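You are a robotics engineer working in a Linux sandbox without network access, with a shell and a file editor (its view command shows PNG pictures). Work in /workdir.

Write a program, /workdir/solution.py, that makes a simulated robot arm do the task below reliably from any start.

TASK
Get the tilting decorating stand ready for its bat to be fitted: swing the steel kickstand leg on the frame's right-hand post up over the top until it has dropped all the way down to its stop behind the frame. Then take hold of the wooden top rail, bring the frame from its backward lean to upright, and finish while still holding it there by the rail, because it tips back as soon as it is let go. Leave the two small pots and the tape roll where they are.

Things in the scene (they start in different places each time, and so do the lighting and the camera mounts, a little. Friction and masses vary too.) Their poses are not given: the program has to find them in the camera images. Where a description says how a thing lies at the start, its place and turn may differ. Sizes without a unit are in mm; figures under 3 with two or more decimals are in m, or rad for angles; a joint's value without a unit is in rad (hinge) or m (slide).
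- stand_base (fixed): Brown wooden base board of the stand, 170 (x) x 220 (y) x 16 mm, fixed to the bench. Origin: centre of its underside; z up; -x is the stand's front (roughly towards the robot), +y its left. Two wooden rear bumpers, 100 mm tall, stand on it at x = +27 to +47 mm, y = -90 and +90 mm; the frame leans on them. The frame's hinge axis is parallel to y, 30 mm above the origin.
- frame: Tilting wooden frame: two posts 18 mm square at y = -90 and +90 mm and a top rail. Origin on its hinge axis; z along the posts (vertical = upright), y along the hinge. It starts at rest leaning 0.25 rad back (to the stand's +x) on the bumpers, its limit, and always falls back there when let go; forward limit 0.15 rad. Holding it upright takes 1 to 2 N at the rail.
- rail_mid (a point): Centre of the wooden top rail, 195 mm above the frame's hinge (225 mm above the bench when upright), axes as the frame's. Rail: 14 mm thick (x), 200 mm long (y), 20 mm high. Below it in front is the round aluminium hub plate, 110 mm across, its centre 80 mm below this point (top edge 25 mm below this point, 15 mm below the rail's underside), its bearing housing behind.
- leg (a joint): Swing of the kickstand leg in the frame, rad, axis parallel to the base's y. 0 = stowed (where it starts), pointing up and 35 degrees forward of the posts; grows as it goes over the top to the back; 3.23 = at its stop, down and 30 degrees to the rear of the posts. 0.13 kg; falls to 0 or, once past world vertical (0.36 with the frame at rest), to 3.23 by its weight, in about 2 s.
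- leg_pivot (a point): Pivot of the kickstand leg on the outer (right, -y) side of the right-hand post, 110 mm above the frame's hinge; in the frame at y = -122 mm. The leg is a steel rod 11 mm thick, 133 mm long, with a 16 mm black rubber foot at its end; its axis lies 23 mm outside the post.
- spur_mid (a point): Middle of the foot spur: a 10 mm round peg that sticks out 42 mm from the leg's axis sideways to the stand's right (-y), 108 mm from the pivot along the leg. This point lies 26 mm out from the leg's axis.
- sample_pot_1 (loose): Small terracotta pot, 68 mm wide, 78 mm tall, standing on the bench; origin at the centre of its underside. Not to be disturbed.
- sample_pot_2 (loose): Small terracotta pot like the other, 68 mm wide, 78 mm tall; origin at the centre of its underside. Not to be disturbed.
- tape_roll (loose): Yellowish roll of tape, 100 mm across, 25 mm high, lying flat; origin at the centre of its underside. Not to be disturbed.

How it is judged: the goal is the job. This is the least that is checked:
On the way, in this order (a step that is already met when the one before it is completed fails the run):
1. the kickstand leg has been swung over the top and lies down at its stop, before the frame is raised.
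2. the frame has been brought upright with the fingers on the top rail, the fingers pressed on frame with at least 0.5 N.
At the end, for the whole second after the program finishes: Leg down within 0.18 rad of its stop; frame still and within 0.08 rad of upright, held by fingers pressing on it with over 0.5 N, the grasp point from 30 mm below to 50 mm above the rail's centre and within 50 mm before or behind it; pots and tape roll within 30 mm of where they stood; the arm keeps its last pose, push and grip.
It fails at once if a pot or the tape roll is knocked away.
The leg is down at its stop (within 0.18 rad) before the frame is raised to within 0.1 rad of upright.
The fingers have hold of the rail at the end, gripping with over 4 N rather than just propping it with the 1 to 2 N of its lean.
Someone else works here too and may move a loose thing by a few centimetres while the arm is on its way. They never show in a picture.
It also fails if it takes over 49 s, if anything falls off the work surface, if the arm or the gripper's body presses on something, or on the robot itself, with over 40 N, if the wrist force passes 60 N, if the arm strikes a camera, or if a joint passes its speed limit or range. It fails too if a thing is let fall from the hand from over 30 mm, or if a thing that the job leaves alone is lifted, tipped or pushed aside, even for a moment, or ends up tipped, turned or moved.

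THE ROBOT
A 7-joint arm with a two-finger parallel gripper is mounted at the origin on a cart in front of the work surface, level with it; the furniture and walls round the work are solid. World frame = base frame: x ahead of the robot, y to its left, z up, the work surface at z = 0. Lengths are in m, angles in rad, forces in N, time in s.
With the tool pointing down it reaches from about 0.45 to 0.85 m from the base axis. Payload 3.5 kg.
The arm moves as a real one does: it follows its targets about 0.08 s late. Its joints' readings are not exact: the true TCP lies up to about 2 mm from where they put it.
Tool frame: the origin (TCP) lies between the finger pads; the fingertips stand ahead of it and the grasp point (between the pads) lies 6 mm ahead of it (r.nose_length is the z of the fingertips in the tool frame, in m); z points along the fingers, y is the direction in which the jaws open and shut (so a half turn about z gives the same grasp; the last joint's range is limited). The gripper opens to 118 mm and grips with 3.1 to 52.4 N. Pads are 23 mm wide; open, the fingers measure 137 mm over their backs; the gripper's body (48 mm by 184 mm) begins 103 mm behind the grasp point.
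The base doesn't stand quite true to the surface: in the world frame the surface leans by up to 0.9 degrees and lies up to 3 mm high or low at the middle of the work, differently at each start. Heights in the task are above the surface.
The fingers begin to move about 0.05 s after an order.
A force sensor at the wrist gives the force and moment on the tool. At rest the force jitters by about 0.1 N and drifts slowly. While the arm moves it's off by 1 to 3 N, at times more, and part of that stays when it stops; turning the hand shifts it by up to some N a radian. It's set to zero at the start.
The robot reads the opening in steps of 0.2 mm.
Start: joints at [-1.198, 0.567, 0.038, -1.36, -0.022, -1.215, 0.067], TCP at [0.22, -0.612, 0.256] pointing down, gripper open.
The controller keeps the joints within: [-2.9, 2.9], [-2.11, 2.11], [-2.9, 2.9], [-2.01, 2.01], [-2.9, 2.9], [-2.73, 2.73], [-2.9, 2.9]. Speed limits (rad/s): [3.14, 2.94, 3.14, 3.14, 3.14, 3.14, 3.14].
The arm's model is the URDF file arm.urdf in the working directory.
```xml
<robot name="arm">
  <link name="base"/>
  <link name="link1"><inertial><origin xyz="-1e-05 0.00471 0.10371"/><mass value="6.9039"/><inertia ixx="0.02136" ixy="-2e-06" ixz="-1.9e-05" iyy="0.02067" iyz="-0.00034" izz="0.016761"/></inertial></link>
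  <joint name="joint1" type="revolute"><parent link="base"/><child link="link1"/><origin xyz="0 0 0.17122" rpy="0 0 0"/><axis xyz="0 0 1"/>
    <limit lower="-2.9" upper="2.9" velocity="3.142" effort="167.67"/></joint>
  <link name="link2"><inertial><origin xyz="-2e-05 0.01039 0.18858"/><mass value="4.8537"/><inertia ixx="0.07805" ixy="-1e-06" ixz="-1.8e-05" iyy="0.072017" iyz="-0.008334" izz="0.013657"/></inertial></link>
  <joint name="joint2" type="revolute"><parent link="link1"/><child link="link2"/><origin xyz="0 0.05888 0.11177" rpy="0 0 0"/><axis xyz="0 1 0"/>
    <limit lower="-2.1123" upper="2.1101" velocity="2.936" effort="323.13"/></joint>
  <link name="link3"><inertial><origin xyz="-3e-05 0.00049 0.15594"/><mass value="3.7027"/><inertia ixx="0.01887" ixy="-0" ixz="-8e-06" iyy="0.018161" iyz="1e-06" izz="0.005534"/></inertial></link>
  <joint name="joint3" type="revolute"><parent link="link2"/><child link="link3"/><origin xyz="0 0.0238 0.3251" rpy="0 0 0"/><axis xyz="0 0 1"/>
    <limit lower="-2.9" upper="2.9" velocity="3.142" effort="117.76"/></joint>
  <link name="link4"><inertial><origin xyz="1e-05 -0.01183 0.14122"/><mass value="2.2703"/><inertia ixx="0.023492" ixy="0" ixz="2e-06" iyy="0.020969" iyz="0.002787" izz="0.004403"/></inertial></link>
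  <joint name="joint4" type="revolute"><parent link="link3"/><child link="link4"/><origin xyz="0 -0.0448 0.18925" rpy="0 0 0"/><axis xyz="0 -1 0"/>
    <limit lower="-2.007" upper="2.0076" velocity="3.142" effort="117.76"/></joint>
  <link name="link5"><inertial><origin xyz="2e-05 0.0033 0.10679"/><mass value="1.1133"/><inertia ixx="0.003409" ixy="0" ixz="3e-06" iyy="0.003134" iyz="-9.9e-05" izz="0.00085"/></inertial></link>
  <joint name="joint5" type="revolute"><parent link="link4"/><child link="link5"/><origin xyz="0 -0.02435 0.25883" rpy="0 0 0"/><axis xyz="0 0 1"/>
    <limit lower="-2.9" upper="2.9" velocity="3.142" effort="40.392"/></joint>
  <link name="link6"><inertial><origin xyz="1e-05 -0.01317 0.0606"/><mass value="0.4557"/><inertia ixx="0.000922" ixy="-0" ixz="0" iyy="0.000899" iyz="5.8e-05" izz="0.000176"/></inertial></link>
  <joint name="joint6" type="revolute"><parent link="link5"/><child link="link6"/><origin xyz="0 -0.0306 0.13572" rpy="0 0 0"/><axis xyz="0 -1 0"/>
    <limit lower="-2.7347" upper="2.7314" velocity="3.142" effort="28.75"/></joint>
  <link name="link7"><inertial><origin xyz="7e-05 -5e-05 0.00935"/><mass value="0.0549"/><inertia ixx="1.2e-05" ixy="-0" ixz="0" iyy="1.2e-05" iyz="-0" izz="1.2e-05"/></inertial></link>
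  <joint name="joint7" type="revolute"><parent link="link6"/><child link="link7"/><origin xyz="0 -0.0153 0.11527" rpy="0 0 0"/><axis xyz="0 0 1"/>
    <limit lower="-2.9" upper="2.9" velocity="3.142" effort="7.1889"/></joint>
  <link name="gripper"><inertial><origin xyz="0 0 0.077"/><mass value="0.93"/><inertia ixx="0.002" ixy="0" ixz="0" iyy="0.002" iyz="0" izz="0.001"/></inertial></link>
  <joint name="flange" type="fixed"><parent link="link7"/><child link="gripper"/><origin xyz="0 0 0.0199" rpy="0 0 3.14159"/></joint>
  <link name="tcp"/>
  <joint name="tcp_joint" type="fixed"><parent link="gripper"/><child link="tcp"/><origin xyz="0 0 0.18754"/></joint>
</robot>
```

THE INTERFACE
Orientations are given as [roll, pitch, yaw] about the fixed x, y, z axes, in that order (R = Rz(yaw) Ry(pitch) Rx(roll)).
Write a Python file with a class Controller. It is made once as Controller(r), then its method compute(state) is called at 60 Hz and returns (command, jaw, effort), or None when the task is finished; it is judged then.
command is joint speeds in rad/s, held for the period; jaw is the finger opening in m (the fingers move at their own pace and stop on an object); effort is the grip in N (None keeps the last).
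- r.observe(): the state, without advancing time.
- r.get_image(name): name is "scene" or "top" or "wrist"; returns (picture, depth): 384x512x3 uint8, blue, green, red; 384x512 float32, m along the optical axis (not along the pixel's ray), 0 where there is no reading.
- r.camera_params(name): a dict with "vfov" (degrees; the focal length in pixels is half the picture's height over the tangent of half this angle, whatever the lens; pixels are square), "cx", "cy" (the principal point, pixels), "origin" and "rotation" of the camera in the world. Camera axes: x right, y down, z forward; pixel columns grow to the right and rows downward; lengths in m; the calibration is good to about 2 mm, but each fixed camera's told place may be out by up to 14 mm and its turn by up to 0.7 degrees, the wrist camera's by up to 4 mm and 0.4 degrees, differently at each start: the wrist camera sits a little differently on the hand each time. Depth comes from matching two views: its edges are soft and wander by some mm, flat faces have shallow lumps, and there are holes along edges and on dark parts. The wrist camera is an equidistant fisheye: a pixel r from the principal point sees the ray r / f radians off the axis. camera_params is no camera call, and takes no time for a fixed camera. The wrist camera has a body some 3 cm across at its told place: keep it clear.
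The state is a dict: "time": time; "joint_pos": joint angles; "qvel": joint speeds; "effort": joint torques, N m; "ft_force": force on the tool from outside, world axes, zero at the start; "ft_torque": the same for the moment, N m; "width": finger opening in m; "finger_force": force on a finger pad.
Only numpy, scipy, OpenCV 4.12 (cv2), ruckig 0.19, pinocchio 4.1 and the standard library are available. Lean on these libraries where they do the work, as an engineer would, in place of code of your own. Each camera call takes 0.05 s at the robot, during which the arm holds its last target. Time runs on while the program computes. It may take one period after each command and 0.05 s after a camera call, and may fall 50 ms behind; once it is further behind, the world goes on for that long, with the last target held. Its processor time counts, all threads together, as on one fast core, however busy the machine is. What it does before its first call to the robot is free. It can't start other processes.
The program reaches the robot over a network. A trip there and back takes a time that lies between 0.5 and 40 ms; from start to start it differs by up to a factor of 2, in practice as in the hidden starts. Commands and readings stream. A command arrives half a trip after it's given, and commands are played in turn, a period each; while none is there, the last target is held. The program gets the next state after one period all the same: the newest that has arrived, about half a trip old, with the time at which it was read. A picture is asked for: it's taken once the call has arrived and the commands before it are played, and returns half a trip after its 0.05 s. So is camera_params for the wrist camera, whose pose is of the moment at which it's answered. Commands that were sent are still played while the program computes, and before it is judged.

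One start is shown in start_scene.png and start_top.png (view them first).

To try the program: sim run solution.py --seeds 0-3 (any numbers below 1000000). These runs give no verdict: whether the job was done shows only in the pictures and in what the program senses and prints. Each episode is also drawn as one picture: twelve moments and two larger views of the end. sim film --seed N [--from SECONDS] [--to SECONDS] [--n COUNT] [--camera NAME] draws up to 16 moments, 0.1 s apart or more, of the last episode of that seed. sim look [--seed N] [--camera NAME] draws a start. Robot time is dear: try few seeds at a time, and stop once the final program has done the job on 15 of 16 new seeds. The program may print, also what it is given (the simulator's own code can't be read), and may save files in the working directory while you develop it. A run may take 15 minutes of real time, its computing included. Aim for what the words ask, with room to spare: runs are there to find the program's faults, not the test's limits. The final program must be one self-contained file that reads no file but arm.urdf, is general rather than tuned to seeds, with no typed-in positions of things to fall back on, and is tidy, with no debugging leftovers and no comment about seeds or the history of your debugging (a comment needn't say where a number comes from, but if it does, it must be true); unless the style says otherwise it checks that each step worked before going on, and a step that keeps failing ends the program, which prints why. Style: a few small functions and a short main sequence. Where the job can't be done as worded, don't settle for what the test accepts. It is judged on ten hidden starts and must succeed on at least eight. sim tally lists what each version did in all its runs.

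View /workdir/start_scene.png

View /workdir/start_top.png

```bash
cd /workdir; ls -la; sim --help; sim run --help; sim look --help; sim film --help; nproc; python -V
```

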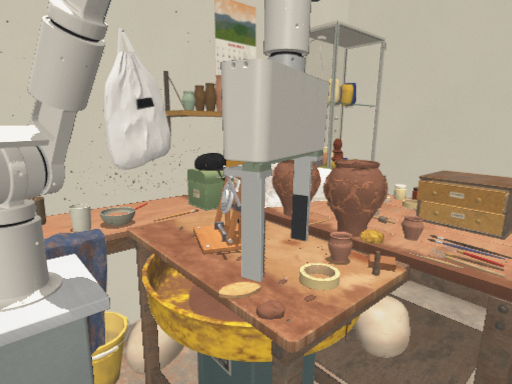

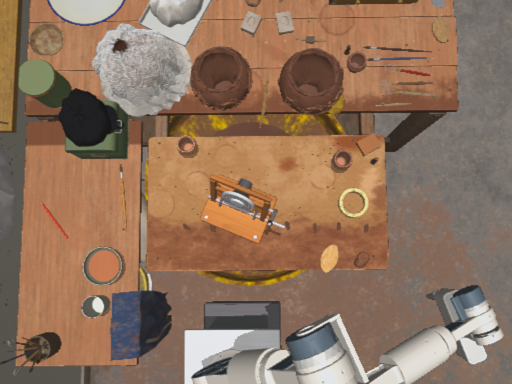

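```text
total 576
drwxr-xr-x  3 agent agent   4096 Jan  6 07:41 .
drwxr-xr-x 23 root  root    4096 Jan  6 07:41 ..
-rw-r--r--  1 agent agent   3471 Jan  1  1970 arm.urdf
drwxr-xr-x  2 agent agent   4096 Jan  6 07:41 pics
-rw-r--r--  1 agent agent 291285 Jan  1  1970 start_scene.png
-rw-r--r--  1 agent agent 277377 Jan  1  1970 start_top.png
usage: sim [-h] {run,look,film,tally} ...

positional arguments:
  {run,look,film,tally}

options:
  -h, --help            show this help message and exit
usage: sim run [-h] [--seeds SEEDS] [--film] program

positional arguments:
  program

options:
  -h, --help     show this help message and exit
  --seeds SEEDS
  --film
usage: sim look [-h] [--seed SEED] [--camera CAMERA]

options:
  -h, --help       show this help message and exit
  --seed SEED
  --camera CAMERA
usage: sim film [-h] [--seed SEED] [--from START] [--to STOP] [--n N]
                [--camera CAMERA]

options:
  -h, --help       show this help message and exit
  --seed SEED
  --from START
  --to STOP
  --n N
  --camera CAMERA
4
Python 3.13.15
```

```bash
cd /workdir; for s in 0 1 2 3 4 5; do sim look --seed $s --camera top; done; sim look --seed 0 --camera wrist; sim look --seed 1; ls pics; python -c "import matplotlib, mujoco" ; pip list 2>/dev/null
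```

```text
picture: /workdir/pics/look_1.png
picture: /workdir/pics/look_2.png
picture: /workdir/pics/look_3.png
picture: /workdir/pics/look_4.png
picture: /workdir/pics/look_5.png
picture: /workdir/pics/look_6.png
picture: /workdir/pics/look_7.png
picture: /workdir/pics/look_8.png
look_1.png
look_2.png
look_3.png
look_4.png
look_5.png
look_6.png
look_7.png
look_8.png
Traceback (most recent call last):
  File "<string>", line 1, in <module>
    import matplotlib, mujoco
ModuleNotFoundError: No module named 'matplotlib'
```

```bash
cd /workdir; python -c "
import cv2,numpy as np
I=[cv2.imread(f'pics/look_{i}.png') for i in range(1,9)]
print([i.shape for i in I])
I=[cv2.resize(i,(512,384)) for i in I]
cv2.imwrite('m.png',np.vstack([np.hstack(I[:3]),np.hstack(I[3:6]),np.hstack(I[6:]+[I[0]*0])]))"
```

View /workdir/m.png

```text
[(384, 512, 3), (384, 512, 3), (384, 512, 3), (384, 512, 3), (384, 512, 3), (384, 512, 3), (384, 512, 3), (384, 512, 3)]
```

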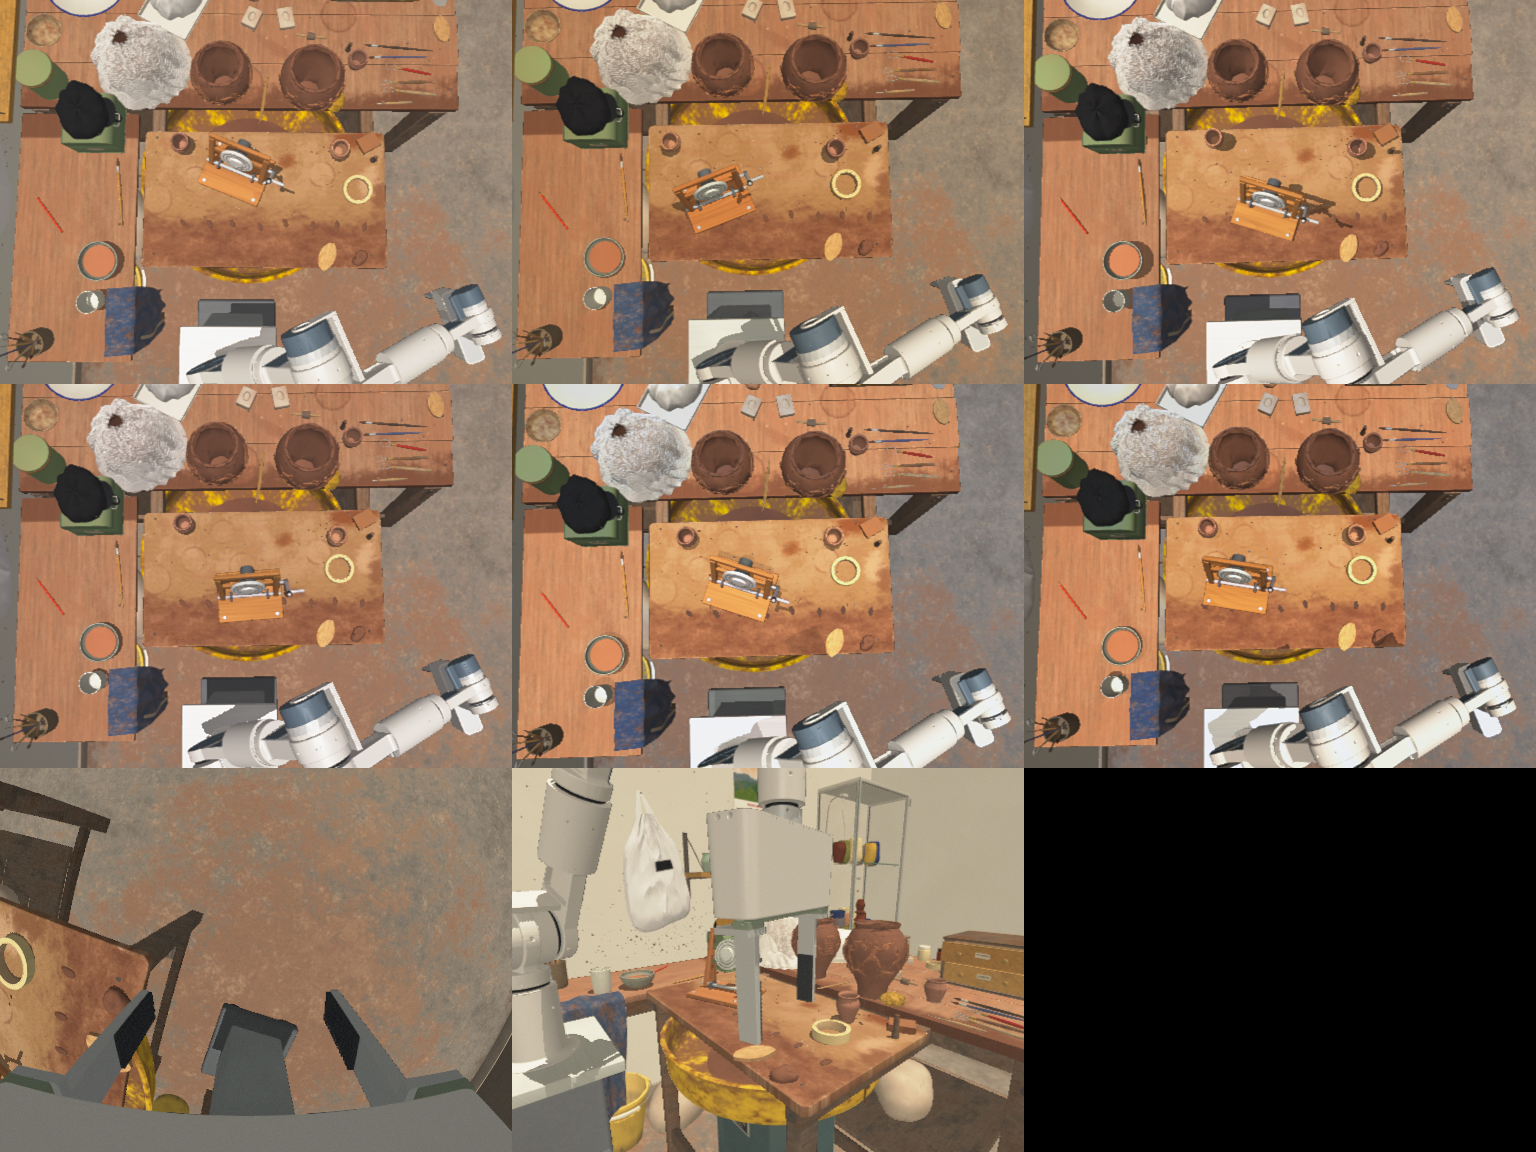

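```bash
cd /workdir; mkdir -p data; cat > probe0.py <<'E'
import pickle, time, os
class Controller:
    def __init__(s,r): s.r=r
    def compute(s,st):
        r=s.r
        d={n:(r.get_image(n),r.camera_params(n)) for n in('top','scene','wrist')}
        d['st']=st
        print(st, r.nose_length, [a for a in dir(r) if a[0]!='_'])
        for n in('top','scene','wrist'): print(n,d[n][1])
        pickle.dump(d,open(f'data/p0_{time.time_ns()}.pkl','wb'))
        return None
E
sim run probe0.py --seeds 0-3; ls data
```

```text
seed 0: ran (1.51 s)
  peaks (forces smoothed over 0.04 s; joint_speed as a share of its limit): {'wrist_N': 0.1, 'joint_speed': 0.0}
  printed:
    {'time': 0.0, 'joint_pos': array([-1.19819818,  0.56742885,  0.03861241, -1.36061112, -0.02201252,
           -1.21531189,  0.06700658]), 'qvel': array([-0.00114834, -0.00019843, -0.00082704, -0.00019905,  0.00074412,
            0.00239701, -0.0002877 ]), 'effort': array([-1.80816872e-01, -5.42528376e+01, -1.68100973e+00,  1.53305390e+01,
           -5.88154829e-01,  2.03167723e-02,  2.22441705e-02]), 'ft_force': array([0., 0., 0.]), 'ft_torque': array([-0.00251195, -0.00162482, -0.00377837]), 'finger_force': 0.0, 'width': 0.11798600000000001} 0.017 ['Unreachable', 'camera_params', 'get_image', 'nose_length', 'observe']
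    top {'vfov': 40.9432914917165, 'cx': 258.2252971142101, 'cy': 185.59975638008015, 'origin': array([ 0.42617421, -0.11017985,  1.76033903]), 'rotation': array([-3.02691937,  0.00733145, -1.57383249])}
    scene {'vfov': 62.1151320530999, 'cx': 256.8214753211414, 'cy': 191.2920552925734, 'origin': array([-0.02264334, -0.89524904,  0.37725496]), 'rotation': array([-1.78642892,  0.04295284, -0.68414681])}
    wrist {'vfov': 65.70646984690485, 'cx': 251.26311560210485, 'cy': 189.93634105355503, 'origin': array([ 0.23924341, -0.69355869,  0.42293269]), 'rotation': array([ 2.86340339e+00, -1.33099781e-03, -2.79634089e+00])}
seed 1: ran (1.52 s)
  peaks (forces smoothed over 0.04 s; joint_speed as a share of its limit): {'wrist_N': 0.11, 'joint_speed': 0.0}
  printed:
    {'time': 0.0, 'joint_pos': array([-1.198214  ,  0.56743575,  0.03859476, -1.36061397, -0.02201589,
           -1.2153    ,  0.06699856]), 'qvel': array([-8.46617185e-04, -5.52782665e-05,  9.94559709e-04,  7.77174830e-04,
            7.55785566e-04,  1.24177732e-03,  3.37395423e-04]), 'effort': array([ 4.30261494e-01, -5.44312231e+01, -1.47985475e+00,  1.18927345e+01,
           -5.36095424e-01,  2.22535928e-02,  2.18544851e-02]), 'ft_force': array([0., 0., 0.]), 'ft_torque': array([ 0.00372853, -0.00853072,  0.0025239 ]), 'finger_force': 0.0, 'width': 0.11798600000000001} 0.017 ['Unreachable', 'camera_params', 'get_image', 'nose_length', 'observe']
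    top {'vfov': 40.9432914917165, 'cx': 258.2252971142101, 'cy': 185.59975638008015, 'origin': array([ 0.43730455, -0.10171862,  1.74868361]), 'rotation': array([-3.05850216e+00,  1.27697468e-03, -1.58977055e+00])}
    scene {'vfov': 62.1151320530999, 'cx': 256.8214753211414, 'cy': 191.2920552925734, 'origin': array([ 0.00160673, -0.87104014,  0.383857  ]), 'rotation': array([-1.80502254,  0.01365369, -0.6833523 ])}
    wrist {'vfov': 65.70646984690485, 'cx': 251.26311560210485, 'cy': 189.93634105355503, 'origin': array([ 0.23922021, -0.69356658,  0.42293132]), 'rotation': array([ 2.86340284e+00, -1.34164300e-03, -2.79636897e+00])}
seed 2: ran (1.52 s)
  peaks (forces smoothed over 0.04 s; joint_speed as a share of its limit): {'wrist_N': 0.02, 'joint_speed': 0.0}
  printed:
    {'time': 0.0, 'joint_pos': array([-1.19818459,  0.567438  ,  0.0386119 , -1.36061171, -0.02201484,
           -1.21529795,  0.06700096]), 'qvel': array([ 0.00063055,  0.0001308 ,  0.00055191, -0.0006528 ,  0.00076424,
           -0.00064569,  0.00014814]), 'effort': array([-3.23054469e-01, -3.90010012e+01, -1.75239112e+00,  1.18963806e+01,
           -5.88680476e-01,  2.34694531e-02, -3.91512282e-03]), 'ft_force': array([0., 0., 0.]), 'ft_torque': array([ 0.00093902,  0.00489892, -0.00266814]), 'finger_force': 0.0, 'width': 0.11798600000000001} 0.017 ['Unreachable', 'camera_params', 'get_image', 'nose_length', 'observe']
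    top {'vfov': 40.9432914917165, 'cx': 258.2252971142101, 'cy': 185.59975638008015, 'origin': array([ 0.4041747 , -0.13307121,  1.78329724]), 'rotation': array([-3.02286284,  0.01863299, -1.6013073 ])}
    scene {'vfov': 62.1151320530999, 'cx': 256.8214753211414, 'cy': 191.2920552925734, 'origin': array([-0.03096635, -0.88984259,  0.37127414]), 'rotation': array([-1.79183121,  0.00431522, -0.68060124])}
    wrist {'vfov': 65.70646984690485, 'cx': 251.26311560210485, 'cy': 189.93634105355503, 'origin': array([ 0.2392456 , -0.69356108,  0.42292581]), 'rotation': array([ 2.86339768e+00, -1.32900713e-03, -2.79633390e+00])}
seed 3: ran (1.55 s)
  peaks (forces smoothed over 0.04 s; joint_speed as a share of its limit): {'wrist_N': 0.11, 'joint_speed': 0.0}
  printed:
    {'time': 0.0, 'joint_pos': array([-1.19817881,  0.5674397 ,  0.03861773, -1.36060917, -0.02200267,
           -1.21529972,  0.0670023 ]), 'qvel': array([-3.98798126e-05,  5.72638316e-04, -2.24557960e-04,  1.04891066e-04,
           -1.74848759e-04, -1.44434768e-03,  1.70444203e-04]), 'effort': array([-5.84184881e-01, -5.47165923e+01, -1.89233534e+00,  1.52277186e+01,
           -6.04711397e-01,  1.49007803e-02,  2.69541667e-02]), 'ft_force': array([0., 0., 0.]), 'ft_torque': array([-0.0024815 , -0.00344974, -0.00527525]), 'finger_force': 0.0, 'width': 0.11798600000000001} 0.017 ['Unreachable', 'camera_params', 'get_image', 'nose_length', 'observe']
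    top {'vfov': 40.9432914917165, 'cx': 258.2252971142101, 'cy': 185.59975638008015, 'origin': array([ 0.39676449, -0.12210022,  1.77255108]), 'rotation': array([-3.02535860e+00,  2.72767000e-03, -1.58293073e+00])}
    scene {'vfov': 62.1151320530999, 'cx': 256.8214753211414, 'cy': 191.2920552925734, 'origin': array([-0.02344574, -0.87407788,  0.37156952]), 'rotation': array([-1.78674749, -0.03759986, -0.65522969])}
    wrist {'vfov': 65.70646984690485, 'cx': 251.26311560210485, 'cy': 189.93634105355503, 'origin': array([ 0.23926022, -0.69355629,  0.42292753]), 'rotation': array([ 2.86340174e+00, -1.32101744e-03, -2.79631750e+00])}
4 run
p0_1799221417067457446.pkl
p0_1799221417085214818.pkl
p0_1799221417144328611.pkl
p0_1799221417198109289.pkl
```

```bash
cd /workdir; cat > v0.py <<'E'
import pickle,glob,cv2,numpy as np
from scipy.spatial.transform import Rotation as Rot
rows=[]
for f in sorted(glob.glob('data/p0*')):
    d=pickle.load(open(f,'rb'));(im,dep),c=d['top']
    F=192/np.tan(np.radians(c['vfov']/2));v,u=np.mgrid[:384,:512]
    P=np.dstack([(u-c['cx'])/F*dep,(v-c['cy'])/F*dep,dep])@Rot.from_euler('xyz',c['rotation']).as_matrix().T+c['origin']
    z=cv2.applyColorMap(np.clip((P[...,2]+.03)/.3*255,0,255).astype('u1'),cv2.COLORMAP_TURBO);z[dep==0]=0
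    print(P[135,150],P[255,380],P[255,150],P[135,380])
    rows.append(np.hstack([cv2.resize(a[110:280,130:400],None,fx=2.5,fy=2.5,interpolation=0) for a in(im,z)]))
cv2.imwrite('m.png',np.vstack(rows))
E
python v0.py
```

View /workdir/m.png

```text
[0.78675309 0.25749376 0.00303644] [ 0.36002581 -0.53314331 -0.00242386] [ 0.36953518  0.25350594 -0.00232414] [ 0.39676449 -0.12210022  1.77255108]
[0.80536391 0.26624512 0.02538389] [ 0.36457372 -0.5211468  -0.02563105] [0.3891004  0.27212296 0.00965276] [ 0.4041747  -0.13307121  1.78329724]
[0.75585755 0.2567696  0.04746528] [ 0.43730455 -0.10171862  1.74868361] [0.35530194 0.26576318 0.00770299] [ 0.87627957 -0.69577189 -0.70973687]
[ 0.42617421 -0.11017985  1.76033903] [ 0.39069488 -0.51040306 -0.00344484] [0.39332048 0.26715138 0.01586458] [ 0.42617421 -0.11017985  1.76033903]
```

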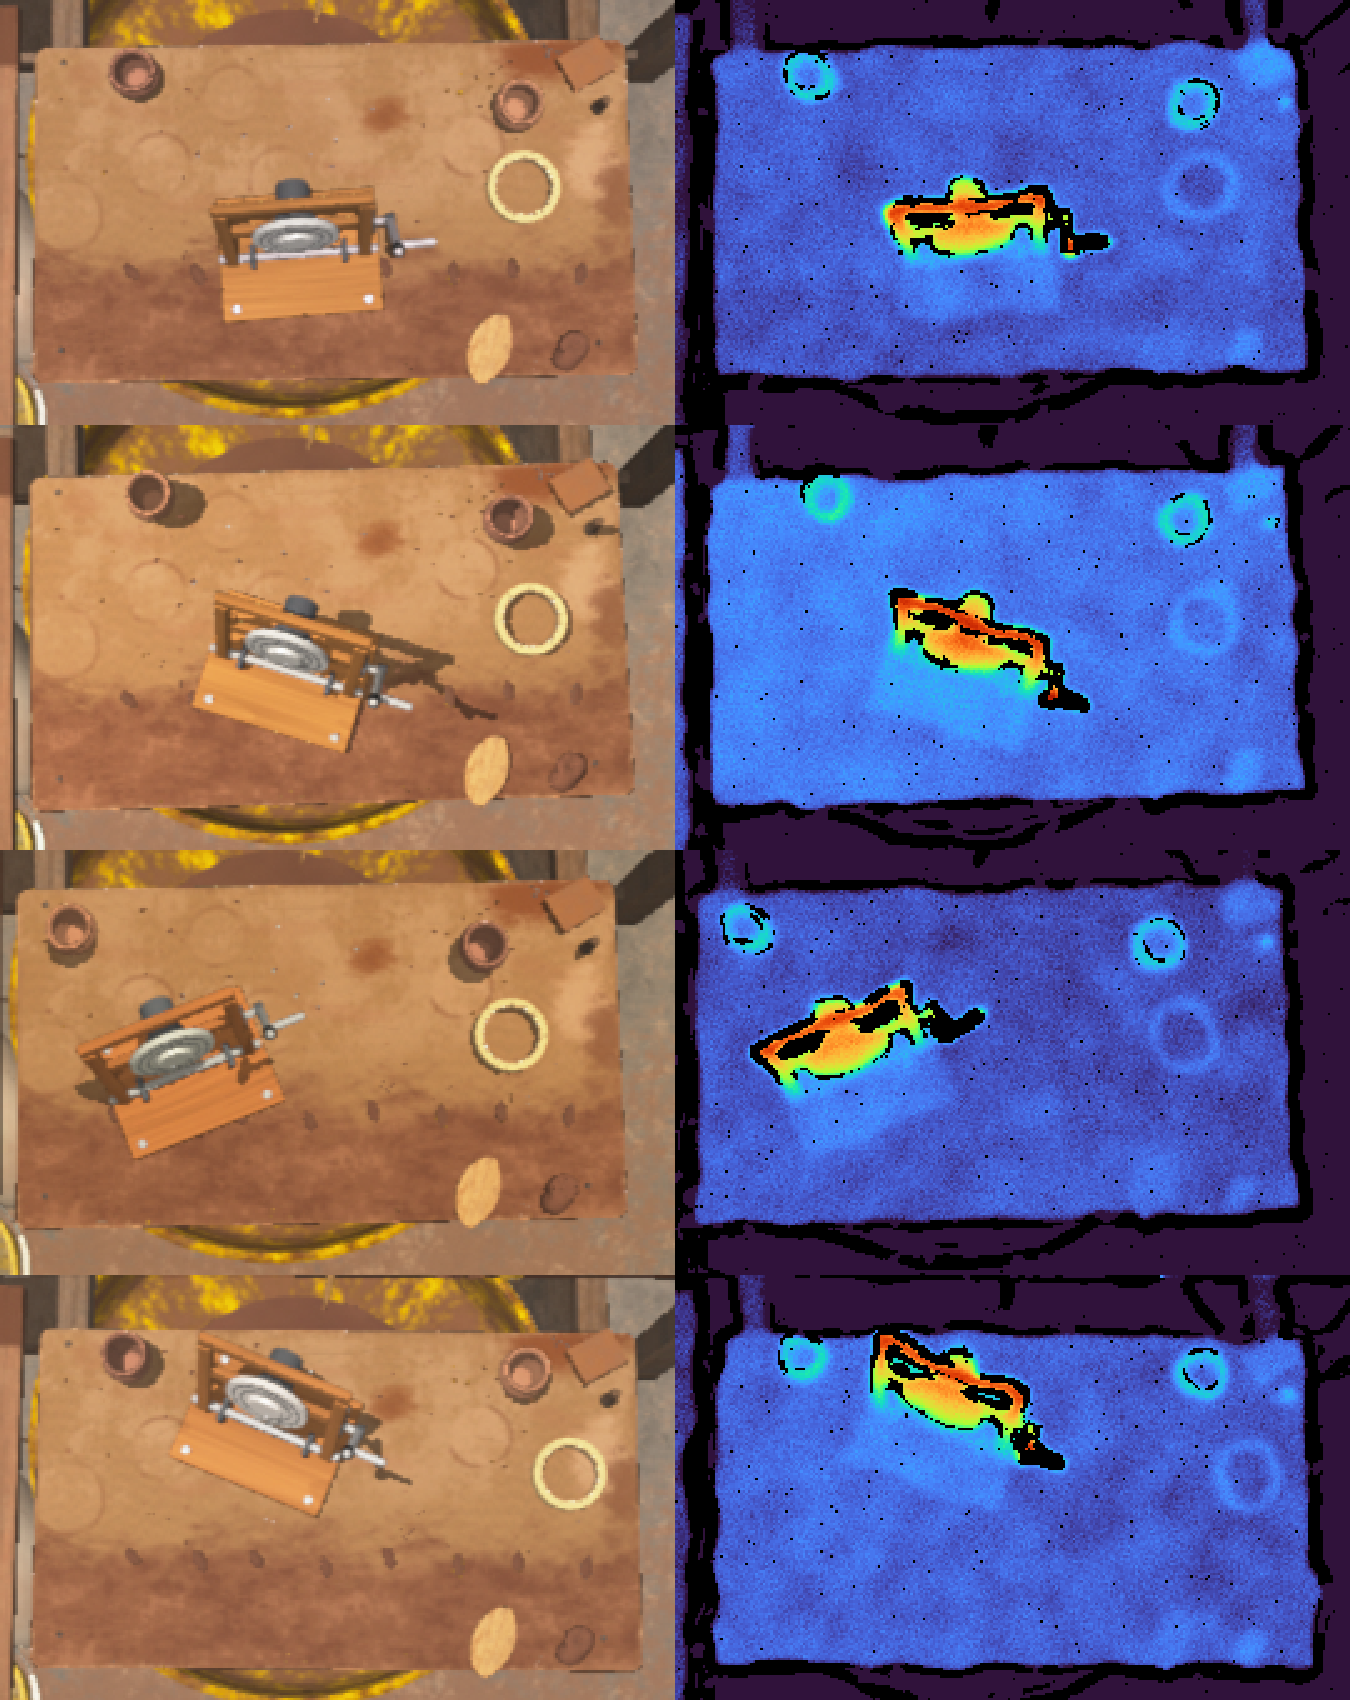

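```bash
cd /workdir; cat > k.py <<'E'
import pinocchio as pin,numpy as np,pickle,glob,cv2
from scipy.spatial.transform import Rotation as Rot
m=pin.buildModelFromUrdf('arm.urdf');d=m.createData();fid=m.getFrameId('tcp')
def fk(q): pin.framesForwardKinematics(m,d,q);return d.oMf[fid].copy()
q0=np.array([-1.198, 0.567, 0.038, -1.36, -0.022, -1.215, 0.067]);T=fk(q0);print(T)
D=pickle.load(open(sorted(glob.glob('data/p0*'))[0],'rb'));c=D['wrist'][1]
print(fk(D['st']['joint_pos']).inverse()*pin.SE3(Rot.from_euler('xyz',c['rotation']).as_matrix(),c['origin']))
def ik(T,q):
    for i in range(300):
        e=pin.log6(fk(q).actInv(T)).vector;J=pin.computeFrameJacobian(m,d,q,fid)
        q=q+.5*J.T@np.linalg.solve(J@J.T+1e-4*np.eye(6),e)
    return q.round(2),np.linalg.norm(e).round(4)
for p,t in[([.77,.1,.22],.25),([.77,.1,.28],.25),([.77,.1,.22],.12),([.77,.1,.3],0),([.84,0,.22],0),([.84,0,.3],0),([.45,0,.22],0),([.42,0,.35],0),([.7,0,.38],0)]:
    R=Rot.from_euler('y',t).as_matrix()@np.array([[0,1,0],[1,0,0],[0,0,-1.]])
    print(p,t,ik(pin.SE3(R,np.array(p)),np.array([0,.6,0,-1.3,0,-1.2,1.4])))
(im,dep),c=D['top']
F=192/np.tan(np.radians(c['vfov']/2));v,u=np.mgrid[:384,:512]
P=np.dstack([(u-c['cx'])/F*dep,(v-c['cy'])/F*dep,dep])@Rot.from_euler('xyz',c['rotation']).as_matrix().T+c['origin']
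P=P[dep>0]
np.set_printoptions(linewidth=200,precision=2,suppress=True)
ys=np.arange(.6,-.65,-.05);print('    ',ys)
for x in np.arange(1.1,.3,-.04):
    print('%.2f'%x,np.array([np.max(P[(abs(P[:,0]-x)<.02)&(abs(P[:,1]-y)<.025),2],initial=0) for y in ys]))
E
python k.py
```

```text
  R =
    0.338687    -0.940899 -0.000198517
   -0.940899    -0.338687 -8.37866e-05
 1.15995e-05  0.000215162           -1
  p =  0.220208 -0.611657  0.255304

  R =
  -0.0006017    -0.961922    -0.273325
    0.999999 -0.000952226    0.0011498
 -0.00136628    -0.273324     0.961921
  p = 0.0836277 0.0100472 -0.168281

[0.77, 0.1, 0.22] 0.25 (array([ 0.21,  1.35,  0.55,  0.29, -0.59, -2.28, -1.52]), np.float64(0.0))
[0.77, 0.1, 0.28] 0.25 (array([ 0.13,  1.17,  0.85,  0.01, -0.81, -2.23, -1.43]), np.float64(0.0))
[0.77, 0.1, 0.22] 0.12 (array([-0.12,  0.9 ,  0.74, -0.9 , -0.5 , -1.62, -1.14]), np.float64(0.0))
[0.77, 0.1, 0.3] 0 (array([-0.14,  0.77,  0.73, -0.94, -0.49, -1.58, -1.14]), np.float64(0.0))
[0.84, 0, 0.22] 0 (array([-0.21,  0.97,  0.76, -0.74, -0.6 , -1.59, -1.3 ]), np.float64(0.0))
[0.84, 0, 0.3] 0 (array([-0.14,  0.98,  0.79, -0.46, -0.65, -1.81, -1.38]), np.float64(0.0))
[0.45, 0, 0.22] 0 (array([-0.36,  0.2 ,  0.52, -2.05, -0.12, -0.92, -1.35]), np.float64(0.0))
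[0.42, 0, 0.35] 0 (array([-0.27,  0.03,  0.37, -1.86, -0.01, -1.25, -1.47]), np.float64(0.0))
[0.7, 0, 0.38] 0 (array([-0.34,  0.57,  0.74, -1.09, -0.37, -1.6 , -1.27]), np.float64(0.0))
     [ 0.6   0.55  0.5   0.45  0.4   0.35  0.3   0.25  0.2   0.15  0.1   0.05 -0.   -0.05 -0.1  -0.15 -0.2  -0.25 -0.3  -0.35 -0.4  -0.45 -0.5  -0.55 -0.6 ]
1.10 [0.03 0.41 0.04 0.06 0.22 0.26 0.27 0.24 0.22 0.09 0.05 0.14 0.12 0.05 0.02 0.02 0.04 0.1  0.08 0.06 0.05 0.07 0.04 0.02 0.02]
1.06 [0.44 0.45 0.04 0.05 0.25 0.29 0.3  0.29 0.24 0.2  0.16 0.22 0.22 0.21 0.04 0.02 0.05 0.19 0.   0.13 0.06 0.07 0.06 0.03 0.03]
1.02 [0.36 0.46 0.01 0.17 0.26 0.3  0.31 0.3  0.26 0.21 0.22 0.24 0.24 0.25 0.05 0.04 0.19 0.26 0.25 0.25 0.06 0.07 0.07 0.02 0.02]
0.98 [0.29 0.45 0.09 0.06 0.25 0.3  0.31 0.3  0.25 0.15 0.25 0.24 0.07 0.24 0.21 0.06 0.26 0.25 0.11 0.26 0.21 0.02 0.02 0.02 0.02]
0.94 [0.18 0.45 0.19 0.19 0.22 0.27 0.28 0.26 0.22 0.11 0.24 0.24 0.   0.24 0.21 0.02 0.26 0.18 0.08 0.26 0.21 0.02 0.02 0.02 0.02]
0.90 [0.35 0.45 0.22 0.24 0.22 0.22 0.22 0.22 0.1  0.02 0.23 0.24 0.24 0.23 0.02 0.01 0.25 0.25 0.25 0.26 0.05 0.02 0.01 0.02 0.02]
0.86 [0.02 0.45 0.24 0.25 0.25 0.21 0.   0.   0.   0.   0.   0.24 0.23 0.   0.   0.   0.23 0.25 0.25 0.24 0.   0.   0.   0.   0.  ]
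0.82 [0.02 0.45 0.24 0.25 0.25 0.22 0.   0.01 0.01 0.   0.   0.01 0.   0.01 0.   0.01 0.   0.   0.01 0.01 0.01 0.01 0.02 0.   0.  ]
0.78 [0.01 0.45 0.23 0.25 0.25 0.22 0.   0.02 0.03 0.06 0.06 0.01 0.01 0.02 0.02 0.01 0.02 0.01 0.01 0.02 0.02 0.03 0.04 0.02 0.  ]
0.74 [0.4  0.45 0.19 0.23 0.23 0.17 0.   0.02 0.02 0.06 0.07 0.01 0.02 0.02 0.02 0.02 0.02 0.01 0.02 0.05 0.06 0.03 0.04 0.02 0.  ]
0.70 [0.   0.   0.   0.   0.   0.   0.   0.01 0.02 0.02 0.01 0.01 0.02 0.02 0.02 0.02 0.01 0.02 0.02 0.06 0.07 0.03 0.04 0.02 0.  ]
0.66 [0.   0.   0.   0.   0.   0.   0.   0.01 0.01 0.02 0.01 0.02 0.02 0.01 0.01 0.01 0.01 0.02 0.02 0.01 0.05 0.02 0.02 0.01 0.  ]
0.62 [0.   0.   0.   0.   0.   0.   0.   0.01 0.02 0.01 0.01 0.01 0.02 0.12 0.12 0.04 0.04 0.01 0.01 0.02 0.02 0.03 0.02 0.01 0.  ]
0.58 [0.27 0.   0.   0.   0.   0.   0.   0.01 0.01 0.01 0.01 0.11 0.21 0.22 0.22 0.23 0.21 0.01 0.02 0.03 0.03 0.03 0.01 0.01 0.  ]
0.54 [0.27 0.   0.   0.   0.   0.   0.   0.01 0.01 0.01 0.02 0.1  0.23 0.22 0.23 0.21 0.18 0.09 0.02 0.02 0.02 0.02 0.02 0.01 0.  ]
0.50 [0.   0.   0.   0.   0.   0.   0.   0.02 0.01 0.02 0.02 0.02 0.11 0.16 0.16 0.05 0.23 0.06 0.02 0.02 0.02 0.02 0.01 0.01 0.  ]
0.46 [0.   0.   0.   0.   0.   0.   0.   0.01 0.01 0.01 0.01 0.01 0.02 0.03 0.03 0.03 0.03 0.01 0.02 0.01 0.01 0.02 0.01 0.01 0.  ]
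0.42 [0.   0.   0.   0.02 0.03 0.01 0.   0.   0.01 0.02 0.01 0.01 0.02 0.02 0.02 0.02 0.01 0.01 0.01 0.01 0.02 0.02 0.01 0.01 0.  ]
0.38 [0.   0.   0.02 0.03 0.02 0.02 0.   0.01 0.01 0.01 0.01 0.01 0.01 0.01 0.02 0.01 0.01 0.01 0.02 0.02 0.02 0.03 0.02 0.01 0.  ]
0.34 [0.   0.   0.02 0.03 0.02 0.02 0.   0.   0.01 0.01 0.01 0.   0.01 0.   0.   0.   0.   0.   0.01 0.02 0.01 0.   0.01 0.61 0.62]
```

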